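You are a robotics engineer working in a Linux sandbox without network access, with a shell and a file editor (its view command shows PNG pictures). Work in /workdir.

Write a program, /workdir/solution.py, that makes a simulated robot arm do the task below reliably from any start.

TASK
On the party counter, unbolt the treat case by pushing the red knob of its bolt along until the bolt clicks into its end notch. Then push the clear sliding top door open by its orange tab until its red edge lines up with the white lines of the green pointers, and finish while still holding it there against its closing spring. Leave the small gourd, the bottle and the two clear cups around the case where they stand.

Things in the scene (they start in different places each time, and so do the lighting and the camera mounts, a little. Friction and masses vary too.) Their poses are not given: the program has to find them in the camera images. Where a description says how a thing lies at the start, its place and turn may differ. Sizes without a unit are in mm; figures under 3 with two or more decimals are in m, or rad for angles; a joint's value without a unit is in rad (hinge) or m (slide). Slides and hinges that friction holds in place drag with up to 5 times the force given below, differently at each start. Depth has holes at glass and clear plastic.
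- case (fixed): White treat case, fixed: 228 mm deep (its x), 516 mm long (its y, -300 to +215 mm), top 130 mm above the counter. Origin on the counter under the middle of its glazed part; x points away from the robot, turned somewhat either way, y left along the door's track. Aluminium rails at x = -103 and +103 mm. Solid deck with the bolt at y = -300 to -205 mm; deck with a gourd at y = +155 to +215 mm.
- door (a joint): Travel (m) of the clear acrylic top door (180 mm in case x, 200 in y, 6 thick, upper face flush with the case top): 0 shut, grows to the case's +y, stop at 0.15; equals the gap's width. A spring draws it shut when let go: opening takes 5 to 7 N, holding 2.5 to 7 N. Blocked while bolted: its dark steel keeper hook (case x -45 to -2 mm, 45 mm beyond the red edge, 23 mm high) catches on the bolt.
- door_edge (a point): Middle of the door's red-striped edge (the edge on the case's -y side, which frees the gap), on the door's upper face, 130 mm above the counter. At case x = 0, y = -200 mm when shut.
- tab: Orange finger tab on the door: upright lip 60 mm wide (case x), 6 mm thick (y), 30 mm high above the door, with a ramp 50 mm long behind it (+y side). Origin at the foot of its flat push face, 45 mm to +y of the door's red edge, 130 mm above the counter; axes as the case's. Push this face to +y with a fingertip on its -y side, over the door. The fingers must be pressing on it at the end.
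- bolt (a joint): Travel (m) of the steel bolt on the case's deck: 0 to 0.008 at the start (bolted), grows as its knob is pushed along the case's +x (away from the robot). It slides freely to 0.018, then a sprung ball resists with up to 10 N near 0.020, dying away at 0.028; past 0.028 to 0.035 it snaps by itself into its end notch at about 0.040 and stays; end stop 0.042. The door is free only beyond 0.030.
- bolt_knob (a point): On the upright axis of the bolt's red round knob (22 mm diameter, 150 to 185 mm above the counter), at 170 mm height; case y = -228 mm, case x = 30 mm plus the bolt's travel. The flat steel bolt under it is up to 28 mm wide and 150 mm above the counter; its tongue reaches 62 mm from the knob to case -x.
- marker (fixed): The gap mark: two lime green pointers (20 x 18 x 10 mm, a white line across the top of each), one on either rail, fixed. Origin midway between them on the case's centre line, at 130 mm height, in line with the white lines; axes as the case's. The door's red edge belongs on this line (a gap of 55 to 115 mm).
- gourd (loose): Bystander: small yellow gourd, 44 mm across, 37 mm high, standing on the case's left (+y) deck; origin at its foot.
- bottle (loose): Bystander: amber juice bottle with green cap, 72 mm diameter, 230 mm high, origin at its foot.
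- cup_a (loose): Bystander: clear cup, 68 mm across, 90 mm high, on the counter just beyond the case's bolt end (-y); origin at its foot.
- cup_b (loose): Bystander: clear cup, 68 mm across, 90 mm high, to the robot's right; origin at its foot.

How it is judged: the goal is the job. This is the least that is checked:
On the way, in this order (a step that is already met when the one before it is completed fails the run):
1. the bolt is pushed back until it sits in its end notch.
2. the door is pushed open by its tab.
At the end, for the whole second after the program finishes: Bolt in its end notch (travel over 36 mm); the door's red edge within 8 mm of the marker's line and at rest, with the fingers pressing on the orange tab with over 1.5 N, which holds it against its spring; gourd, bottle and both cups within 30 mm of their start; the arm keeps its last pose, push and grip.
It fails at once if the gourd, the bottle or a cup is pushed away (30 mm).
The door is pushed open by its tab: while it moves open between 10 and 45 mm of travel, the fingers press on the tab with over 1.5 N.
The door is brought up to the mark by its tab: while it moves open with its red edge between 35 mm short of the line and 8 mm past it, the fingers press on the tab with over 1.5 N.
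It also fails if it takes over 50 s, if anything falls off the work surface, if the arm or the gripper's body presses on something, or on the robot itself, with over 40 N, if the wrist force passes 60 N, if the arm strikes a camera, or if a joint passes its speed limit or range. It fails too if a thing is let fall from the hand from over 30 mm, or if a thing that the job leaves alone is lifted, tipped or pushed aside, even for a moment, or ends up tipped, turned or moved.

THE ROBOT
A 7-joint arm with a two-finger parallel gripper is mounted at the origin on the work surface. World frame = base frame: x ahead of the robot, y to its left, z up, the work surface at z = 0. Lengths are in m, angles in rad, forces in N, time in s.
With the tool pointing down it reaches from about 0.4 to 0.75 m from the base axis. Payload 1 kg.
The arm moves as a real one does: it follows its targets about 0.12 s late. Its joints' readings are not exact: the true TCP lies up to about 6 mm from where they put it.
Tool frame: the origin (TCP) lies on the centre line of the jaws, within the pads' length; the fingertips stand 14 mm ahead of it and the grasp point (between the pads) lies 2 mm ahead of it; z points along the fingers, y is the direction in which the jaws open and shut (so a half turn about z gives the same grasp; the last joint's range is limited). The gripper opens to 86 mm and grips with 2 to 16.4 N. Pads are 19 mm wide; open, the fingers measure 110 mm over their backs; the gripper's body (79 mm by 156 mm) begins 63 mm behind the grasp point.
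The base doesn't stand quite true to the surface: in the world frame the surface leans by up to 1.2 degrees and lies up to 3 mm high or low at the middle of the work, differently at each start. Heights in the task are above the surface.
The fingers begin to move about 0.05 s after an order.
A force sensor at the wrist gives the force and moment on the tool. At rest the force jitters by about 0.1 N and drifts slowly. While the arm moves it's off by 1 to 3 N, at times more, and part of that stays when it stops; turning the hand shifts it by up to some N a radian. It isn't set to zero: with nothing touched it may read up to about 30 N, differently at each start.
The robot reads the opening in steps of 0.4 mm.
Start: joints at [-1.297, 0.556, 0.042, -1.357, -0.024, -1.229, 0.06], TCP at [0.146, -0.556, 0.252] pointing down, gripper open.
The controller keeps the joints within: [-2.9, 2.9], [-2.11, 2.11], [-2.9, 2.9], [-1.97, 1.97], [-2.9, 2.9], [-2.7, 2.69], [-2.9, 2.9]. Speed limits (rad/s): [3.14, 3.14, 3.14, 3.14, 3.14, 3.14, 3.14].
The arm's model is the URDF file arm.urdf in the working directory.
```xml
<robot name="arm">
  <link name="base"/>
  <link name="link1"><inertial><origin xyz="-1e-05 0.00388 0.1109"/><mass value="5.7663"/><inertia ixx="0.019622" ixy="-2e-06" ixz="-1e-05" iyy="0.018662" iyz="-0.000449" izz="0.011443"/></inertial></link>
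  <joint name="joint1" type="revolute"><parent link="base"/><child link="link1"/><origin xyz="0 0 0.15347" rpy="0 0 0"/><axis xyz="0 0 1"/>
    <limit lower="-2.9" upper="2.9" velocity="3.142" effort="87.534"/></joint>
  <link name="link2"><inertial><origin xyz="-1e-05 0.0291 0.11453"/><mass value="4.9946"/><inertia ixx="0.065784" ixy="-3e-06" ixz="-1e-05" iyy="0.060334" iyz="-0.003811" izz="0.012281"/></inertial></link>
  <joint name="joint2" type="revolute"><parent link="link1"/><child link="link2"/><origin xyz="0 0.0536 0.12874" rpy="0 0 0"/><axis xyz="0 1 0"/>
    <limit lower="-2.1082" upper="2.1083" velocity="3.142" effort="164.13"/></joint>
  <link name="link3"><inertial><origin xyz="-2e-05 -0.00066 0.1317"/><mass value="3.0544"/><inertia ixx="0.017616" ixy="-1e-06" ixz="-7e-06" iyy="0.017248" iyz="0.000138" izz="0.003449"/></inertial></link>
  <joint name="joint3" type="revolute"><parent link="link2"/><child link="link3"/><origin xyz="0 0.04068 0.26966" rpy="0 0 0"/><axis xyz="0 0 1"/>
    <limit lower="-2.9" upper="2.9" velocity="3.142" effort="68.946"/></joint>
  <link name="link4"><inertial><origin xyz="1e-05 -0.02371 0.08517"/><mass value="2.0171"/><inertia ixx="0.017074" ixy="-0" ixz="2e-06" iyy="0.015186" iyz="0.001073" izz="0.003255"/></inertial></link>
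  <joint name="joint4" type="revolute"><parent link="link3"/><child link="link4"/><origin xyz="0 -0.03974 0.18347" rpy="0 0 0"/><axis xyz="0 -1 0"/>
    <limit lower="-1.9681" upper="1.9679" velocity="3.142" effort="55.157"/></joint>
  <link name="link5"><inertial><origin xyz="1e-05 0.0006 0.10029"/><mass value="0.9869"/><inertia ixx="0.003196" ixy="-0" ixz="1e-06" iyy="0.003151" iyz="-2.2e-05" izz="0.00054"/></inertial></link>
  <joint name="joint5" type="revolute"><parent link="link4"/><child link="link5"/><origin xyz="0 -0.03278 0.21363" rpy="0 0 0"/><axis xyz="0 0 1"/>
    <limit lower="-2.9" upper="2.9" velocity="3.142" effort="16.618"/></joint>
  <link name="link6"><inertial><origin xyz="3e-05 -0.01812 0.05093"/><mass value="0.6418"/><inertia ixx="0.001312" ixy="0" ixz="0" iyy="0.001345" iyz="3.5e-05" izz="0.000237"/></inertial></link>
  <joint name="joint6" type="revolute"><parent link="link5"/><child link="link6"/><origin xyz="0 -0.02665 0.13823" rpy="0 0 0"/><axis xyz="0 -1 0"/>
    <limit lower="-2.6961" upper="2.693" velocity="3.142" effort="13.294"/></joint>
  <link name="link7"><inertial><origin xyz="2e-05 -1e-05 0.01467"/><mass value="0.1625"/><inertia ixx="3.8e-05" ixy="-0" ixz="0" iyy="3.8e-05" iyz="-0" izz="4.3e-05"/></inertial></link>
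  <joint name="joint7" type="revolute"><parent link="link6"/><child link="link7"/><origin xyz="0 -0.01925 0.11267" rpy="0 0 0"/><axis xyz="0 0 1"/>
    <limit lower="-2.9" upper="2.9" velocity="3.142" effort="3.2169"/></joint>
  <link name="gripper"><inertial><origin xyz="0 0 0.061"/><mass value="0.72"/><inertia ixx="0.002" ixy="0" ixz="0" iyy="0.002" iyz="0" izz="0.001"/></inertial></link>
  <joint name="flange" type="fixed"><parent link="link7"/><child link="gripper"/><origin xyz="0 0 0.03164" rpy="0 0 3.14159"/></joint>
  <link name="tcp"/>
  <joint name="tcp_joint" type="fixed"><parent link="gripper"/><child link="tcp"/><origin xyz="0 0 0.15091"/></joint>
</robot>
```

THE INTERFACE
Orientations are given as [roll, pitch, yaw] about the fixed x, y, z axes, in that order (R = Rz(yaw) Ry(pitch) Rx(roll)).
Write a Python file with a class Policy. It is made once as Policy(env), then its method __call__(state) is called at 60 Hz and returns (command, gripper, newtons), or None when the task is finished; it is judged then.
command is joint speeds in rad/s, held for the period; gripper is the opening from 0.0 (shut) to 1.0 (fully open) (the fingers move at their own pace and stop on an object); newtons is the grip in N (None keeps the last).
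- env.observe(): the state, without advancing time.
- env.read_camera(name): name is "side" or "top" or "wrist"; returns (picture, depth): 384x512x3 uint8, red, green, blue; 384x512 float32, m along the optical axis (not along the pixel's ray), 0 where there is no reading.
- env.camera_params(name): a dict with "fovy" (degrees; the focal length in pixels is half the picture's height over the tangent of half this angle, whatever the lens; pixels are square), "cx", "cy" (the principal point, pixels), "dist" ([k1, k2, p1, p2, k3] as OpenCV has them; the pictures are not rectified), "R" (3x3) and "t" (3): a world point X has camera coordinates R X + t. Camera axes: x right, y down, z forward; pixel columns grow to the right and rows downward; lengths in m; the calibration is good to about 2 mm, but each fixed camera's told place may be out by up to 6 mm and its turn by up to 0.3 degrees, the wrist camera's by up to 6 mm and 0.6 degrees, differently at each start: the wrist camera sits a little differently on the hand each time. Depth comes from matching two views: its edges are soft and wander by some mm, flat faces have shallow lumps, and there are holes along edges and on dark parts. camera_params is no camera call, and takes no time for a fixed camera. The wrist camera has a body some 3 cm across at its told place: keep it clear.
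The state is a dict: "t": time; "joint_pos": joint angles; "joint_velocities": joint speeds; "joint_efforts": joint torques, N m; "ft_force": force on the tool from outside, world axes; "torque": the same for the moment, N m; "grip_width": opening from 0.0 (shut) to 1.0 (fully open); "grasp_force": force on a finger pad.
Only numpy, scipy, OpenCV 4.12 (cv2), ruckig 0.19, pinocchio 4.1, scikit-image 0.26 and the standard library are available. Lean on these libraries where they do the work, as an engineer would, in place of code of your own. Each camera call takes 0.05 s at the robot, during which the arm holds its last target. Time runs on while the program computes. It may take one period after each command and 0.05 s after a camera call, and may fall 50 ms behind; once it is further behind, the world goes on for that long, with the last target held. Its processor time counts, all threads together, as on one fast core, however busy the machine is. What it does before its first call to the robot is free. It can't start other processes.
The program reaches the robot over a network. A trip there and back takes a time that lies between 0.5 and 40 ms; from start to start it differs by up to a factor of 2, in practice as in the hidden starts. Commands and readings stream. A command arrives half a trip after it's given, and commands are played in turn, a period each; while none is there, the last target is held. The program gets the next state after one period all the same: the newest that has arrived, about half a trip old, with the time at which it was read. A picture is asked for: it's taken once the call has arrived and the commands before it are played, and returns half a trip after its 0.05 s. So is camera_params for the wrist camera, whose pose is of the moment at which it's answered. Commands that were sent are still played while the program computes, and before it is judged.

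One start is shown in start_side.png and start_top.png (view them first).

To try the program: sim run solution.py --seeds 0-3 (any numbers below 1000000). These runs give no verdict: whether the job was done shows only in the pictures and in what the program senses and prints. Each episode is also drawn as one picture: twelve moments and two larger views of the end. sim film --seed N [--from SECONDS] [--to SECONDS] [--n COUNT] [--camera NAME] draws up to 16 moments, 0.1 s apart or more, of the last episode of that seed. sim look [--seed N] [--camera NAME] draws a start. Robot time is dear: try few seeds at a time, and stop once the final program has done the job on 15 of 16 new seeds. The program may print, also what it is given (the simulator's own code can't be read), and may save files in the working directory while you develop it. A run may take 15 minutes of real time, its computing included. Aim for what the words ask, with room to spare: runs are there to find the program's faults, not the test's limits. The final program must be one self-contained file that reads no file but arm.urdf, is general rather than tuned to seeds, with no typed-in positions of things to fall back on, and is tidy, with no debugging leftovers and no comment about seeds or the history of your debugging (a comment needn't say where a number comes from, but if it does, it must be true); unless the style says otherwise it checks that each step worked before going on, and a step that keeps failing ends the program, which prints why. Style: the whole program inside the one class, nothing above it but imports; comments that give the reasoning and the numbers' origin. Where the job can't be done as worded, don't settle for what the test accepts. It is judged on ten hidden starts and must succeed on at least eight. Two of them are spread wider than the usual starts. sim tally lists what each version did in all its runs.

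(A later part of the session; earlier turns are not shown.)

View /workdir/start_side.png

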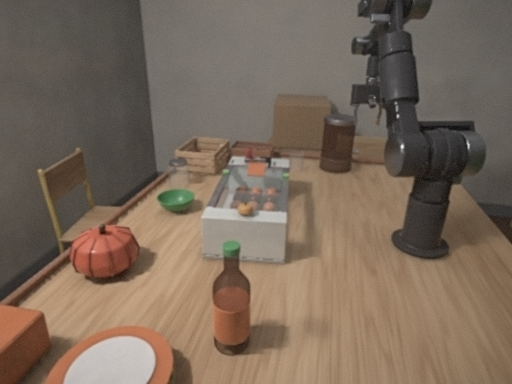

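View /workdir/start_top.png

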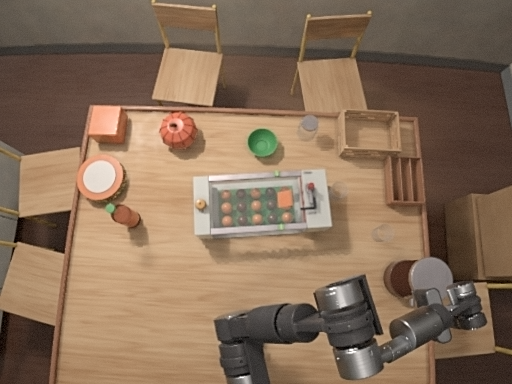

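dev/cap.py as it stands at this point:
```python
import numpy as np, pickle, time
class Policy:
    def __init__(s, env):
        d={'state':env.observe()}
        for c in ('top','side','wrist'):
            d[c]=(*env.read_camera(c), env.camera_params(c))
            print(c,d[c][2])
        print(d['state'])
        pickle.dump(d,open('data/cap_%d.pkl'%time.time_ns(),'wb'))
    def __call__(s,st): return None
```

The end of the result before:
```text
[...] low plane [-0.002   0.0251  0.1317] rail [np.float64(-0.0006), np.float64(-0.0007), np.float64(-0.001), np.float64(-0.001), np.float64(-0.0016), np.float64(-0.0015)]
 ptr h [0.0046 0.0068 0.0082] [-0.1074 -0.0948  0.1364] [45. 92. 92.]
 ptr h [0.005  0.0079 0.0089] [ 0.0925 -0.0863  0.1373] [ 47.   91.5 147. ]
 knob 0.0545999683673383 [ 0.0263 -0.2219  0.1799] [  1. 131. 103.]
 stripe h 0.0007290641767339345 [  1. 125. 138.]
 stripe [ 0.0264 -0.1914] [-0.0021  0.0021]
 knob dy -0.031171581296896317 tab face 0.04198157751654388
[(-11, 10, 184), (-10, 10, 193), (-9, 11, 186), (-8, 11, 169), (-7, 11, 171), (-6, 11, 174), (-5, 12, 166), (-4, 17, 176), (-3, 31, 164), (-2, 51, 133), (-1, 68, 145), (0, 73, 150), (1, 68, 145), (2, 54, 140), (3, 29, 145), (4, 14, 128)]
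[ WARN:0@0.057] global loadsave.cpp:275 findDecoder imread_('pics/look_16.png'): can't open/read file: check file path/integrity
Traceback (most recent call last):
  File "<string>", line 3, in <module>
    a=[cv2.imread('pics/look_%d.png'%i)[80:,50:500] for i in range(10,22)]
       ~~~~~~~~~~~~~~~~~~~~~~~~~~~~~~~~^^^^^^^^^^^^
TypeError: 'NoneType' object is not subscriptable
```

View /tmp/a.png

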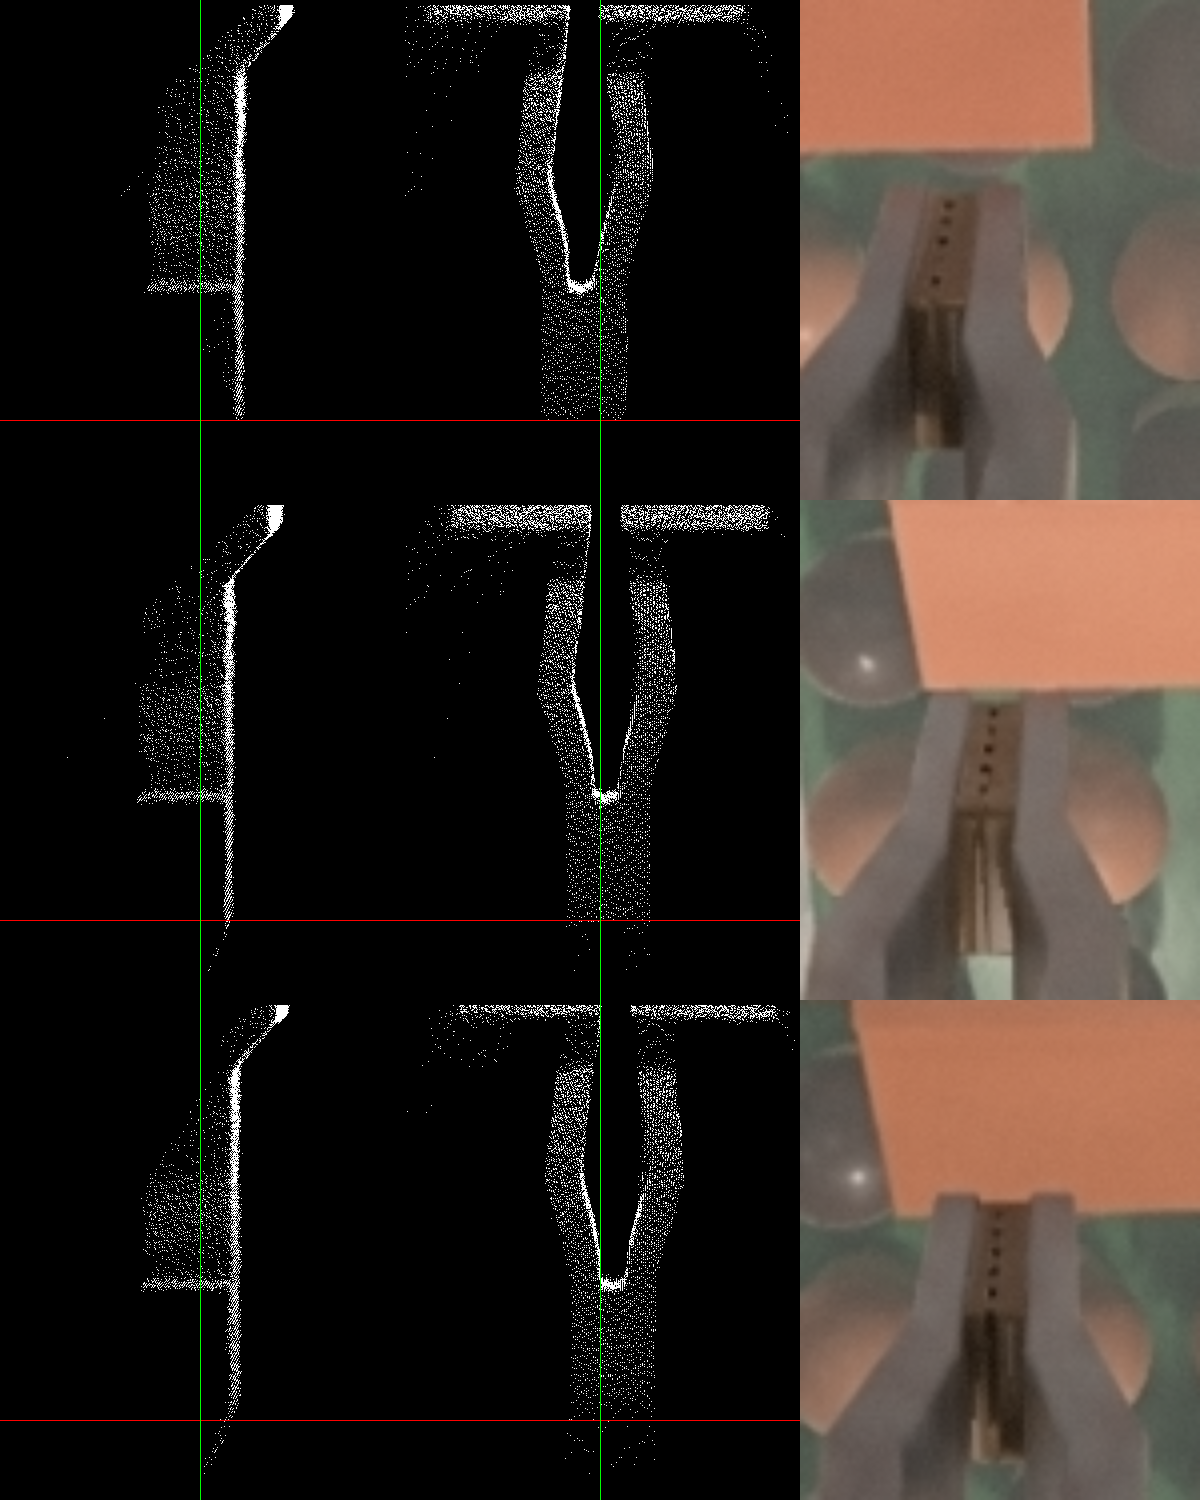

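```bash
cd /workdir; ls -tr pics; python -c "
import cv2,numpy as np,glob,os
f=sorted(glob.glob('pics/look_*'),key=os.path.getmtime)[-12:]
a=[cv2.imread(i)[80:,50:500] for i in f]
cv2.imwrite('/tmp/c.png',np.vstack([np.hstack(a[i:i+4]) for i in (0,4,8)]))"
```

View /tmp/c.png

```text
look_1.png
look_2.png
look_3.png
film_9_0.png
film_9_1.png
film_9_2.png
look_4.png
look_5.png
look_6.png
look_7.png
look_8.png
look_9.png
look_10.png
look_11.png
look_12.png
look_13.png
look_14.png
look_15.png
```

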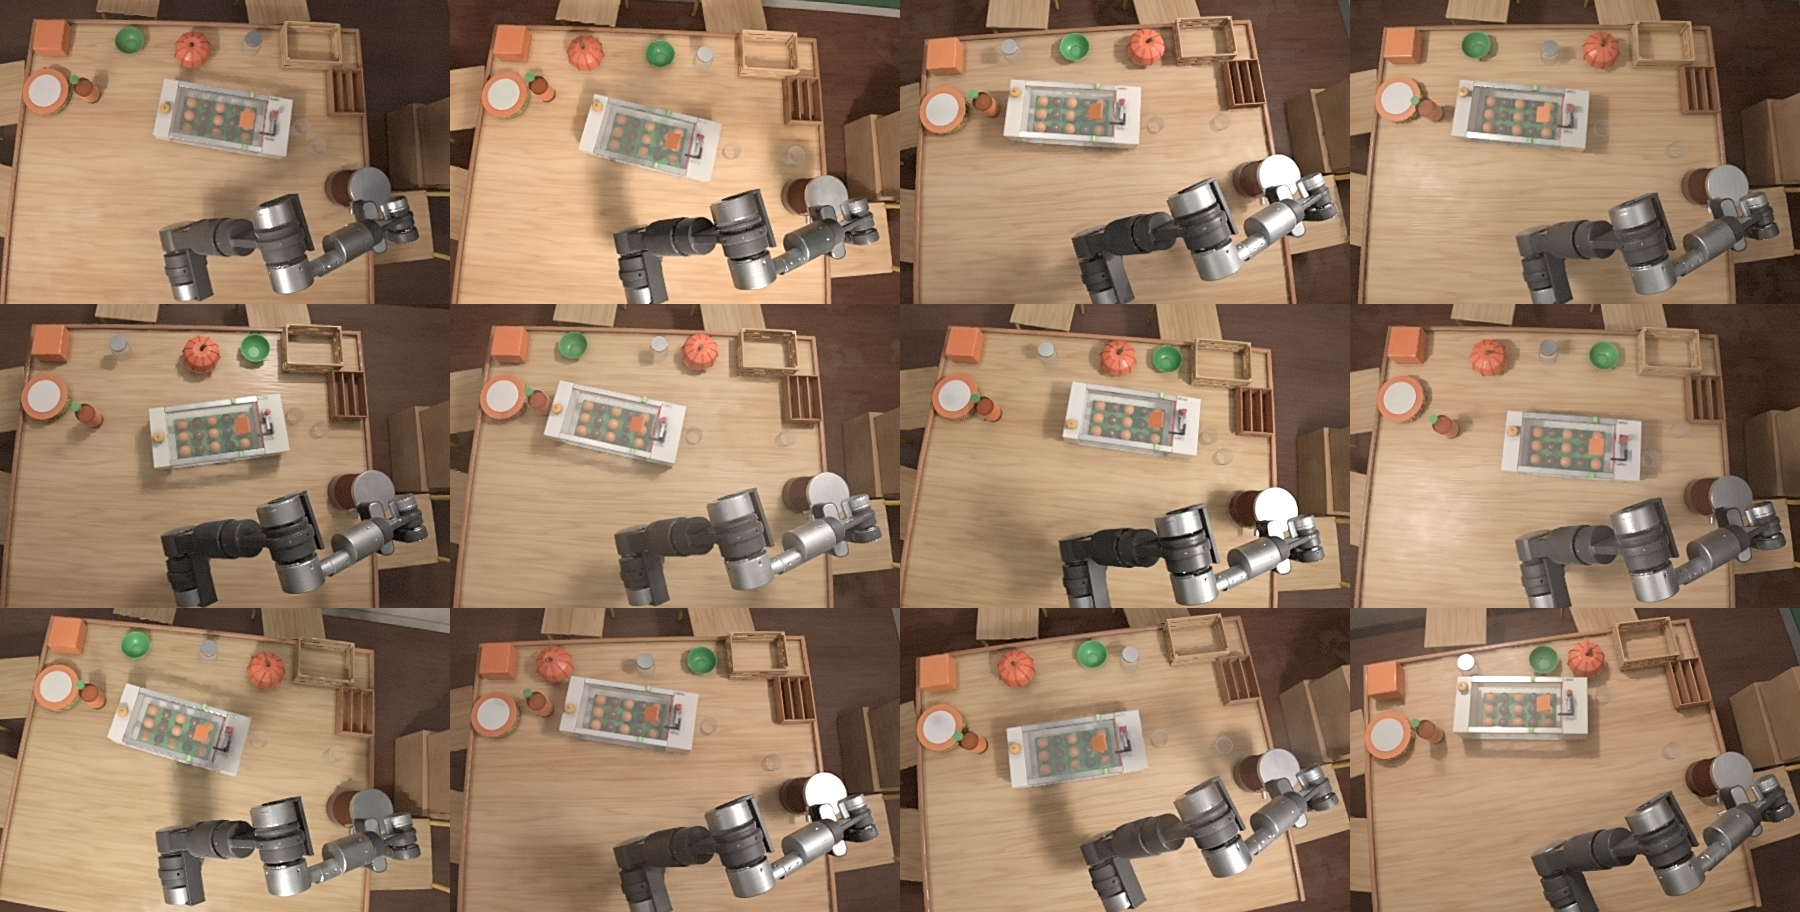

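```bash
cd /workdir; cat > solution.py <<'E'
from types import SimpleNamespace

import cv2
import numpy as np
import pinocchio as pin
from ruckig import InputParameter, Ruckig, Trajectory


class Policy:
    """Unbolt the treat case, push its door open to the mark and hold it there.

    The top camera finds the case roughly; the wrist camera then measures the case, the knob,
    the mark and the robot's own fingertips, so that the error of its mount cancels. The shut
    jaws serve as one blade for both pushes. The job is a generator that yields joint speeds,
    one set per period. Units are m, rad, N and s; places are in the case's frame.
    """

    class Failure(Exception):
        """A step that did not work; the message says why."""

    DT = 1 / 60
    GRIP_FORCE = 16.0            # nearly the most there is, to keep the blade stiff

    # Sizes from the task's description.
    TOP_Z = 0.130
    SHUT_EDGE_Y = -0.200
    TAB_BEHIND_EDGE = 0.045
    RAIL_X = 0.103
    POINTER_Z = 0.140
    KNOB_X, KNOB_Y, KNOB_TOP_Z, KNOB_RADIUS = 0.030, -0.228, 0.185, 0.011
    FINGERTIP = np.array([0.0, 0.0, 0.014])

    # Sizes measured in wrist pictures.
    STRIPE_INSET = 0.003         # from the door's edge to the middle of its red stripe
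    BLADE_HALF_WIDTH = 0.009     # along the tool's x
    BLADE_HALF_THICKNESS = 0.008  # along the tool's y, constant over the last 27 mm

    # The tool's axes in the case's frame. It points down with the camera (on its +x side)
    # trailing the door's push, which keeps the red edge and both pointers in view.
    TOOL_AXES = np.array([[0.0, -1.0, 0.0], [-1.0, 0.0, 0.0], [0.0, 0.0, -1.0]])
    DOOR_PUSH_X = 0.009          # the camera sits 9 mm to one side: this centres it on the case
    LOOKOUT = np.array([DOOR_PUSH_X, -0.140, 0.230])  # knob, edge and pointers in one picture
    TRANSIT_Z = 0.350            # 0.1 above the tallest thing on the way, a drinks dispenser
    HOVER_Z = 0.205              # 20 mm above the knob, the case's highest part
    KNOB_PUSH_Z = 0.163          # 10 mm above the keeper hook, 22 mm down the knob
    TAB_PUSH_Z = 0.142           # 12 mm above the door, 18 mm down the tab
    STANDOFF = 0.009             # gap to the knob or the tab while the blade comes down

    BOLT_PUSHED = 0.038          # past the snap (0.035 at most), 4 mm short of the end stop
    BOLT_SEATED = 0.0375         # the notch is at 0.040; the picture is good to about 1 mm
    MARK_TOLERANCE = 0.002       # a quarter of the 8 mm allowed
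    HOLD_FORCE = 1.5

    # Changes of the wrist force that stop a move. The sensor errs by 3 N or so in motion, the
    # bolt takes up to 10 N and the door 7 N, and the wrist must stay under 60 N.
    FREE_LIMIT, PUSH_LIMIT = 12.0, 28.0

    # Keeps the elbow off its stop (1.97) and short of the stretched, singular arm.
    ELBOW_RANGE = (-1.93, -0.35)

    def __init__(self, env):
        cv2.setNumThreads(1)     # all threads are charged to the robot's clock
        self.env = env
        self.model = pin.buildModelFromUrdf("arm.urdf")
        self.data = self.model.createData()
        self.tcp = self.model.getFrameId("tcp")
        self.tip = self.FINGERTIP
        self.case = pin.SE3.Identity()
        self.rays = {}
        self.opening = 1.0
        self.state = env.observe()
        self.job = self.run()

    def __call__(self, state):
        self.state = state
        try:
            speeds = next(self.job, None)
        except self.Failure as failure:
            print(f"Gave up at {state['t']:.1f} s: {failure}")
            return None
        return None if speeds is None else (speeds, self.opening, self.GRIP_FORCE)

    # ---------------------------------------------------------------- the job

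    def run(self):
        yield from self.attempt(3, self.locate_case)
        yield from self.travel_to_case()
        yield from self.attempt(3, self.measure_fingertips)
        yield from self.attempt(3, self.survey)
        yield from self.attempt(3, self.unbolt)
        yield from self.attempt(2, self.open_door)

    def attempt(self, tries, step):
        """Run a step until it works; its last failure ends the program."""
        for remaining in reversed(range(tries)):
            try:
                return (yield from step())
            except self.Failure as failure:
                if not remaining:
                    raise
                print(f"Trying again: {failure}")

    def travel_to_case(self):
        """Rise clear of the things beside the start, then cross over, shutting the jaws."""
        start = self.tip_pose(self.state["joint_pos"])
        raised = pin.SE3(start.rotation, np.r_[start.translation[:2], self.TRANSIT_Z])
        yield from self.move(raised, 0.3)
        self.opening = 0.0
        yield from self.move_tip([*self.LOOKOUT[:2], self.TRANSIT_Z], 0.4)
        yield from self.move_tip(self.LOOKOUT)

    def unbolt(self):
        """Push the knob along +x, then look whether the bolt has stayed in its notch."""
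        reach = self.KNOB_RADIUS + self.BLADE_HALF_THICKNESS
        start_x = self.KNOB_X + self.bolt_travel - reach - self.STANDOFF
        # A bolt that has stuck on the last stretch needs a push that goes further.
        end_x = self.KNOB_X + max(self.BOLT_PUSHED, self.bolt_travel + 0.005) - reach
        yield from self.move_tip([start_x, self.KNOB_Y, self.HOVER_Z])
        try:
            yield from self.move_tip([start_x, self.KNOB_Y, self.KNOB_PUSH_Z], 0.06)
            yield from self.move_tip([end_x, self.KNOB_Y, self.KNOB_PUSH_Z], 0.025,
                                     self.PUSH_LIMIT)
        except self.Failure as failure:
            print(f"Bolt push cut short: {failure}")
        # Leave on a backward slant so as not to rub along the knob.
        yield from self.move_tip([self.tip_place()[0] - 0.008, self.KNOB_Y, self.HOVER_Z],
                                 limit=self.PUSH_LIMIT)
        yield from self.attempt(3, self.survey)
        if self.bolt_travel < self.BOLT_SEATED:
            raise self.Failure(f"the bolt is at {self.bolt_travel * 1e3:.1f} mm, not in its notch")
        print(f"Bolt in its notch at {self.bolt_travel * 1e3:.1f} mm")

    def open_door(self):
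        """Push the tab to the mark; if that fails, ease the door shut and lift off."""
        behind_tab = self.TAB_BEHIND_EDGE - self.BLADE_HALF_WIDTH
        start_y = self.SHUT_EDGE_Y + behind_tab - self.STANDOFF
        yield from self.move_tip([self.DOOR_PUSH_X, start_y, self.HOVER_Z])
        try:
            yield from self.move_tip([self.DOOR_PUSH_X, start_y, self.TAB_PUSH_Z], 0.06)
            unloaded = yield from self.mean_force()
            # Stop 8 mm short, so that the corrections by camera are pushes too: the door's
            # friction then adds to the holding force instead of taking from it.
            yield from self.slide_door(self.mark_y + behind_tab - 0.008, 0.035)
            shortfall = yield from self.align_door()
            hold = (unloaded - (yield from self.mean_force())) @ self.case.rotation[:, 1]
            if hold < self.HOLD_FORCE:
                raise self.Failure(f"the fingers press on the tab with only {hold:.1f} N")
        except self.Failure:
            yield from self.slide_door(start_y, 0.06)
            yield from self.move_tip([self.DOOR_PUSH_X, start_y, self.HOVER_Z])
            raise
        print(f"Holding the door with {hold:.1f} N, "
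              f"its edge {-shortfall * 1e3:+.1f} mm from the mark")

    def align_door(self):
        """Look and push in turn until the edge is on the mark; returns what is left."""
        for _ in range(5):
            shortfall = yield from self.attempt(3, self.measure_shortfall)
            if abs(shortfall) < self.MARK_TOLERANCE:
                return shortfall
            # After an overshoot, go back far enough to end on a push again.
            step = shortfall if shortfall > 0 else shortfall - 0.006
            yield from self.slide_door(self.tip_place()[1] + step, 0.015)
        raise self.Failure("the door's edge does not settle on the mark")

    def slide_door(self, tip_y, speed):
        yield from self.move_tip([self.DOOR_PUSH_X, tip_y, self.TAB_PUSH_Z], speed,
                                 self.PUSH_LIMIT)

    # ---------------------------------------------------------------- seeing

    def look(self, camera, frame):
        """Take a picture and give each pixel its ray and its point (NaN in holes) in `frame`."""
        rgb, depth = self.env.read_camera(camera)
        params = self.env.camera_params(camera)
        if camera not in self.rays:
            rows, columns = np.indices(depth.shape, dtype=float)
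            pixels = np.dstack([columns, rows]).reshape(-1, 1, 2)
            flat = cv2.undistortPoints(pixels, self.intrinsics(params, depth), params["dist"])
            self.rays[camera] = np.c_[flat[:, 0], np.ones(depth.size)]
        pose = frame.inverse() * pin.SE3(params["R"], params["t"]).inverse()
        rays = self.rays[camera] @ pose.rotation.T
        eye = pose.translation.copy()
        points = eye + rays * np.where(depth > 0, depth, np.nan).reshape(-1, 1)
        return SimpleNamespace(rgb=rgb, eye=eye, rays=rays, points=points,
                               hsv=cv2.cvtColor(rgb, cv2.COLOR_RGB2HSV).reshape(-1, 3))

    @staticmethod
    def intrinsics(params, picture):
        focal = picture.shape[0] / 2 / np.tan(np.radians(params["fovy"]) / 2)
        return np.array([[focal, 0, params["cx"]], [0, focal, params["cy"]], [0, 0, 1]])

    @staticmethod
    def reframe(view, frame):
        """Express a view in another frame, itself given in the view's present one."""
        view.eye = (view.eye - frame.translation) @ frame.rotation
        view.points = (view.points - frame.translation) @ frame.rotation
        view.rays = view.rays @ frame.rotation

    @staticmethod
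    def on_level(view, z):
        """x and y where each ray meets height z: sharper than depth, whose edges wander."""
        scale = (z - view.eye[2]) / view.rays[:, 2]
        return view.eye[0] + scale * view.rays[:, 0], view.eye[1] + scale * view.rays[:, 1]

    def locate_case(self):
        """Match the outline of the decks and rails to the top camera's depth (good to 2 cm)."""
        yield from self.wait(0.05)
        _, depth = self.env.read_camera("top")
        params = self.env.camera_params("top")
        # A plan of all that the arm can reach, plus half a case, at the height of its top.
        cell, half = 0.005, 70
        x, y = np.mgrid[-0.05:1.15:cell, -0.75:0.75:cell]
        grid = np.c_[x.ravel(), y.ravel(), np.full(x.size, self.TOP_Z)]
        grid = grid @ params["R"].T + params["t"]
        pixels = cv2.projectPoints(grid, np.zeros(3), np.zeros(3),
                                   self.intrinsics(params, depth), params["dist"])[0]
        seen = cv2.remap(depth, pixels.reshape(*x.shape, 2).astype(np.float32), None,
                         cv2.INTER_NEAREST)
        level = (abs(seen - grid[:, 2].reshape(x.shape)) < 0.025).astype(np.float32)

        # The case's top counts for a match; its glazing and a 20 mm rim around it against.
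        u, v = np.mgrid[-half:half + 1, -half:half + 1] * cell
        matches = []
        for yaw in np.radians(np.arange(-44, 45, 2)):
            across = abs(np.cos(yaw) * u + np.sin(yaw) * v)
            along = np.cos(yaw) * v - np.sin(yaw) * u
            body = (across < 0.114) & (along > -0.300) & (along < 0.215)
            glazing = (across < 0.090) & (along > -0.205) & (along < 0.155)
            with_rim = (across < 0.134) & (along > -0.320) & (along < 0.235)
            solid = body & ~glazing
            template = ((2.0 * solid - with_rim) / solid.sum()).astype(np.float32)
            _, score, _, (j, i) = cv2.minMaxLoc(cv2.matchTemplate(level, template, cv2.TM_CCORR))
            matches.append((score, x[i + half, 0], y[0, j + half], yaw))
        score, case_x, case_y, yaw = max(matches)
        if score < 0.45:         # the case itself scores 0.7 to 0.8
            raise self.Failure(f"the top camera shows no case (best match {score:.2f})")
        self.case = pin.SE3(pin.rpy.rpyToMatrix(0, 0, yaw), np.array([case_x, case_y, 0.0]))

    def measure_fingertips(self):
        """Find where the wrist camera sees the blade's tip, and steer that point from now on."""
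        yield from self.wait(0.05)
        if self.state["grip_width"] > 0.05:
            raise self.Failure("the jaws have not shut")
        pin.framesForwardKinematics(self.model, self.data, np.array(self.state["joint_pos"]))
        x, y, z = self.look("wrist", self.data.oMf[self.tcp].copy()).points.T
        near = (abs(x) < 0.025) & (abs(y) < 0.025) & (z > -0.004) & (z < 0.025)
        straight = near & (z < 0.006)     # on the blade's straight end for any mount error
        if straight.sum() < 100:
            raise self.Failure("the wrist camera does not see the fingertips")
        face_x = np.median(x[straight])
        face = near & (abs(x - face_x) < 0.001)
        tip = np.array([face_x - self.BLADE_HALF_WIDTH,
                        np.percentile(y[straight], [3, 97]).mean(), np.percentile(z[face], 99)])
        if abs(tip - self.FINGERTIP).max() > 0.010:   # the mount is good to 6 mm and 0.6 degrees
            raise self.Failure("the fingertips are not where they should be in the picture")
        self.tip = tip

    def survey(self):
        """From the lookout, refine the case's frame and measure the mark and the bolt."""
        yield from self.move_tip(self.LOOKOUT)
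        view = self.look("wrist", self.case)

        def adopt(rotation, pivot, target):
            """Turn the frame and shift it so that the point seen at `target` is at `pivot`."""
            change = pin.SE3(rotation, np.array(target) - rotation @ pivot)
            self.case = self.case * change
            self.reframe(view, change)

        # Height and lean from the top face, y and turn from the edge, x from the pointers.
        slope_x, slope_y, height = self.find_top(view)
        adopt(pin.rpy.rpyToMatrix(slope_y, -slope_x, 0), [0, 0, self.TOP_Z], [0, 0, height])
        slope, edge_y = self.find_edge(view, self.SHUT_EDGE_Y)
        adopt(pin.rpy.rpyToMatrix(0, 0, np.arctan(slope)), [0, self.SHUT_EDGE_Y, 0], [0, edge_y, 0])
        pointers = self.find_pointers(view)
        centre_x = np.mean(pointers[:, 0] - np.sign(pointers[:, 0]) * self.RAIL_X)
        adopt(np.eye(3), [0, 0, 0], [centre_x, 0, 0])

        self.mark_y = pointers[:, 1].mean()
        self.bolt_travel = self.find_knob(view) - self.KNOB_X

    def measure_shortfall(self):
        """How far the edge is short of the mark. One picture has both, so arm errors cancel."""
        yield from self.wait(0.05)
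        view = self.look("wrist", self.case)
        slope, edge_y = self.find_edge(
            view, self.tip_place()[1] + self.BLADE_HALF_WIDTH - self.TAB_BEHIND_EDGE)
        x, y = self.find_pointers(view).T
        return np.mean(y - (edge_y + slope * x))

    def find_top(self, view):
        """The plane z = a x + b y + c of the bolt's deck and the rails, as (a, b, c)."""
        x, y, z = view.points[::5].T
        near = (abs(x) < 0.14) & (y > -0.32) & (y < 0) & (abs(z - self.TOP_Z) < 0.025)
        if near.sum() < 1000:
            raise self.Failure("the wrist camera does not see the case's top")
        basis, z = np.c_[x[near], y[near], np.ones(near.sum())], z[near]
        plane = np.array([0, 0, np.median(z)])
        for band in (0.008, 0.004, 0.002, 0.002):     # sheds the bolt, the hook and the tab
            flat = abs(basis @ plane - z) < band
            plane = np.linalg.lstsq(basis[flat], z[flat], rcond=None)[0]
        return plane

    def find_edge(self, view, expected_y):
        """The door's edge as the line y = slope x + offset, from its red stripe."""
        x, y = self.on_level(view, self.TOP_Z)
        hue, saturation, _ = view.hsv.T
        # Hue runs from 0 to 180: the stripe's is about 1, the tab's and the treats' about 10.
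        red = ((hue < 6) | (hue > 165)) & (saturation > 70) & (abs(x) < 0.11)
        # Depth tells the stripe from the knob and the treats; colour alone then centres it.
        stripe = red & (abs(y - expected_y) < 0.035) & (abs(view.points[:, 2] - self.TOP_Z) < 0.006)
        if stripe.sum() < 150:
            raise self.Failure("the door's red edge is not where it should be")
        line = np.array([0, np.median(y[stripe])])
        for pixels, band in ((stripe, 0.008), (stripe, 0.004), (red, 0.004)):
            fit = pixels & (abs(y - np.polyval(line, x)) < band)
            if fit.sum() < 100 or np.ptp(x[fit]) < 0.08:
                raise self.Failure("too little of the door's red edge is in sight")
            line = np.polyfit(x[fit], y[fit], 1)
        return line[0], line[1] - self.STRIPE_INSET

    def find_pointers(self, view):
        """(x, y) of the white line on each pointer that is in sight."""
        x, y = self.on_level(view, self.POINTER_Z)
        hue, saturation, _ = view.hsv.T
        blue = view.rgb[..., 2].ravel()
        # Lime has a hue of about 46; the height excludes the tray and the green things around.
        lime = ((hue > 30) & (hue < 70) & (saturation > 40)
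                & (abs(view.points[:, 2] - self.POINTER_Z) < 0.005))
        found = []
        for rail_x in (-self.RAIL_X, self.RAIL_X):
            body = view.points[lime & (abs(x - rail_x) < 0.04), :2]
            if len(body) < 60:
                continue
            body = body[np.linalg.norm(body - np.median(body, axis=0), axis=1) < 0.022]
            middle_x, middle_y = np.percentile(body, [5, 95], axis=0).mean(axis=0)
            # Within the pointer's top, only the white line has much blue in it.
            top = (abs(x - middle_x) < 0.005) & (abs(y - middle_y) < 0.005)
            line = top & (blue >= np.percentile(blue[top], [20, 95]).mean())
            found.append((middle_x, np.median(y[line])))
        if not found:
            raise self.Failure("neither green pointer is in sight")
        return np.array(found)

    def find_knob(self, view):
        """x of the knob's axis, from its top: nothing else on the deck is that high."""
        x, y, z = view.points.T
        top = (abs(z - self.KNOB_TOP_Z) < 0.005) & (abs(y - self.KNOB_Y) < 0.025) & (abs(x) < 0.1)
        if top.sum() < 200 or abs(np.median(y[top]) - self.KNOB_Y) > 0.006:
            raise self.Failure("the knob is not on the bolt's track")
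        return np.median(x[top])

    # ---------------------------------------------------------------- moving

    def tip_pose(self, q):
        pin.framesForwardKinematics(self.model, self.data, np.array(q))
        return self.data.oMf[self.tcp] * pin.SE3(np.eye(3), self.tip)

    def tip_place(self):
        return self.case.actInv(self.tip_pose(self.state["joint_pos"])).translation.copy()

    def move_tip(self, place, speed=0.2, limit=FREE_LIMIT):
        yield from self.move(self.case * pin.SE3(self.TOOL_AXES, np.array(place)), speed, limit)

    def move(self, goal, speed, limit=FREE_LIMIT):
        """Go straight to a world pose and come to rest; fail if the force changes by `limit`.

        Each move is planned from the measured pose, which takes out the sag of the last one.
        """
        q = np.array(self.state["joint_pos"])
        start = self.tip_pose(q)
        shift = goal.translation - start.translation
        turn = pin.log3(goal.rotation @ start.rotation.T)
        force = np.array(self.state["ft_force"])
        # A radian counts as 0.25 m, which keeps the wrist's joints under half their speed limit.
        length = max(np.linalg.norm(shift), 0.25 * np.linalg.norm(turn), 1e-4)
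        for share in self.timing(length, speed):
            load = np.linalg.norm(self.state["ft_force"] - force)
            if load > limit:
                # The target leads the arm: take it back, or the arm would go on pressing.
                yield from self.wait(0.1, np.clip((self.state["joint_pos"] - q) / 0.1, -1.5, 1.5))
                yield from self.settle()
                raise self.Failure(f"the hand met a force of {load:.0f} N")
            step = self.joint_step(q, start.translation + share * shift,
                                   pin.exp3(share * turn) @ start.rotation)
            q = q + step
            yield step / self.DT
        yield from self.settle()
        miss = np.linalg.norm(self.tip_pose(q).translation - goal.translation)
        if miss > 0.003:
            raise self.Failure(f"the goal is {miss * 1e3:.0f} mm out of reach")

    def timing(self, length, speed):
        """The share of a move that is done after each period, with limited jerk."""
        request, trajectory = InputParameter(1), Trajectory(1)
        request.current_position, request.target_position = [0.0], [length]
        request.max_velocity, request.max_acceleration, request.max_jerk = [speed], [0.7], [5.0]
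        Ruckig(1).calculate(request, trajectory)
        times = np.arange(self.DT, trajectory.duration + self.DT, self.DT)
        return [trajectory.at_time(min(t, trajectory.duration))[0][0] / length for t in times]

    def joint_step(self, q, place, rotation):
        """One period's change of the joints toward a tip pose, by damped least squares.

        Joint 3 is left alone, so the elbow stays up. Where the elbow runs out of range, it is
        held too, and the low weight on turning lets the hand lean so that the tip still arrives.
        """
        pose = self.tip_pose(q)
        weight = np.array([1, 1, 1, 0.1, 0.1, 0.1])
        error = weight * np.r_[place - pose.translation, pin.log3(rotation @ pose.rotation.T)]
        jacobian = pin.computeFrameJacobian(self.model, self.data, q, self.tcp,
                                            pin.LOCAL_WORLD_ALIGNED).copy()
        jacobian[:3] -= pin.skew(pose.rotation @ self.tip) @ jacobian[3:]
        jacobian *= weight[:, None]
        for held in (2, 3):
            jacobian[:, held] = 0
            step = np.linalg.solve(jacobian.T @ jacobian + 1e-5 * np.eye(7), jacobian.T @ error)
            if self.ELBOW_RANGE[0] < q[3] + step[3] < self.ELBOW_RANGE[1]:
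                break
            if step[3] * (np.mean(self.ELBOW_RANGE) - q[3]) > 0:      # already coming back
                break
        return step / max(1.0, abs(step).max() / (2.0 * self.DT))     # 2 of the 3.14 rad/s allowed

    def wait(self, seconds, speeds=None):
        for _ in range(round(seconds / self.DT)):
            yield np.zeros(7) if speeds is None else speeds

    def settle(self):
        """Wait out the arm's 0.12 s lag and the network's, then until the joints are still."""
        yield from self.wait(0.2)
        for _ in range(30):
            if np.abs(self.state["joint_velocities"]).max() < 0.015:
                break
            yield np.zeros(7)

    def mean_force(self):
        """The wrist force at rest, averaged over 0.1 s against its jitter."""
        readings = []
        for speeds in self.wait(0.1):
            readings.append(self.state["ft_force"])
            yield speeds
        return np.mean(readings, axis=0)
E
cat > dev/mk.py <<'E'
# builds a logging copy of solution.py
s=open('solution.py').read().replace('class Policy:','class Base:')
s+='''
import pickle,time
class Policy(Base):
    def __init__(s,env):
        s.log=[];s.shots=[]
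        class E:
            observe=env.observe; camera_params=env.camera_params
            def read_camera(n):
                r=env.read_camera(n); s.shots.append((n,r,env.camera_params(n),s.state,s.case.homogeneous.copy())); return r
        super().__init__(E)
    def __call__(s,st):
        r=super().__call__(st)
        s.log.append((st['t'],*s.tip_place(),*(st['ft_force']@s.case.rotation),*st['joint_pos']))
        if r is None:
            print('case',s.case.translation.round(3),np.degrees(pin.rpy.matrixToRpy(s.case.rotation)).round(1),'tip',(s.tip*1e3).round(1),'gap',round(getattr(s,'mark_y',0)+.2,4))
            pickle.dump((np.array(s.log),s.shots),open('data/r_%d.pkl'%time.time_ns(),'wb'))
        return r
    def survey(s):
        yield from super().survey(); print(' survey t=%.1f bolt %.1f mark %.1f'%(s.state['t'],s.bolt_travel*1e3,s.mark_y*1e3),(s.case.act(np.array([0,-.2,.13]))*1e3).round(1))
    def measure_shortfall(s):
        r=yield from super().measure_shortfall(); print(' short %.1f  by arm %.1f'%(r*1e3,(s.mark_y+.036-s.tip_place()[1])*1e3)); return r
'''
open('dev/logged.py','w').write(s)
E
python dev/mk.py; sim run dev/logged.py --seeds 0-2
```

```text
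seed 0: ran (20.88 s, 0.26 s of it while the program computed)
  peaks (forces smoothed over 0.04 s; joint_speed as a share of its limit): {'wrist_N': 20.39, 'joint_speed': 0.39}
  printed:
     survey t=5.7 bolt 1.8 mark -88.6 [ 455.1 -156.7  129.2]
     survey t=12.1 bolt 38.9 mark -88.7 [ 455.1 -156.3  129.2]
    Bolt in its notch at 38.9 mm
     short 10.8  by arm 12.4
     short 1.2  by arm 2.9
    Holding the door with 6.2 N, its edge -1.2 mm from the mark
    case [0.491 0.042 0.002] [  0.9  -0.4 -10. ] tip [-2.   2.6 12.6] gap 0.1113
seed 1: ran (20.98 s, 0.62 s of it while the program computed)
  peaks (forces smoothed over 0.04 s; joint_speed as a share of its limit): {'wrist_N': 16.89, 'joint_speed': 0.28}
  printed:
     survey t=6.6 bolt 5.8 mark -118.5 [654.1 -72.7 125.7]
     survey t=12.9 bolt 38.5 mark -118.3 [653.9 -72.4 125.2]
    Bolt in its notch at 38.5 mm
     short 13.1  by arm 14.9
     short 0.9  by arm 2.7
    Holding the door with 6.0 N, its edge -0.9 mm from the mark
    case [ 0.613  0.124 -0.003] [ 0.5  0.7 11.3] tip [-1.1 -2.9 13.2] gap 0.0817
seed 2: ran (21.13 s, 0.55 s of it while the program computed)
  peaks (forces smoothed over 0.04 s; joint_speed as a share of its limit): {'wrist_N': 20.08, 'joint_speed': 0.37}
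  printed:
     survey t=6.2 bolt 3.1 mark -100.0 [503.1 -96.8 124.7]
     survey t=12.7 bolt 39.8 mark -99.8 [503.2 -96.3 124.7]
    Bolt in its notch at 39.8 mm
     short 11.3  by arm 12.9
     short 1.8  by arm 3.4
    Holding the door with 6.2 N, its edge -1.8 mm from the mark
    case [ 0.533  0.104 -0.002] [ 1.   0.1 -8.7] tip [-3.2  1.6 16. ] gap 0.1002
seed 0 drawn, picture: /workdir/pics/film_12_0.png
seed 1 drawn, picture: /workdir/pics/film_12_1.png
seed 2 drawn, picture: /workdir/pics/film_12_2.png
3 run
```

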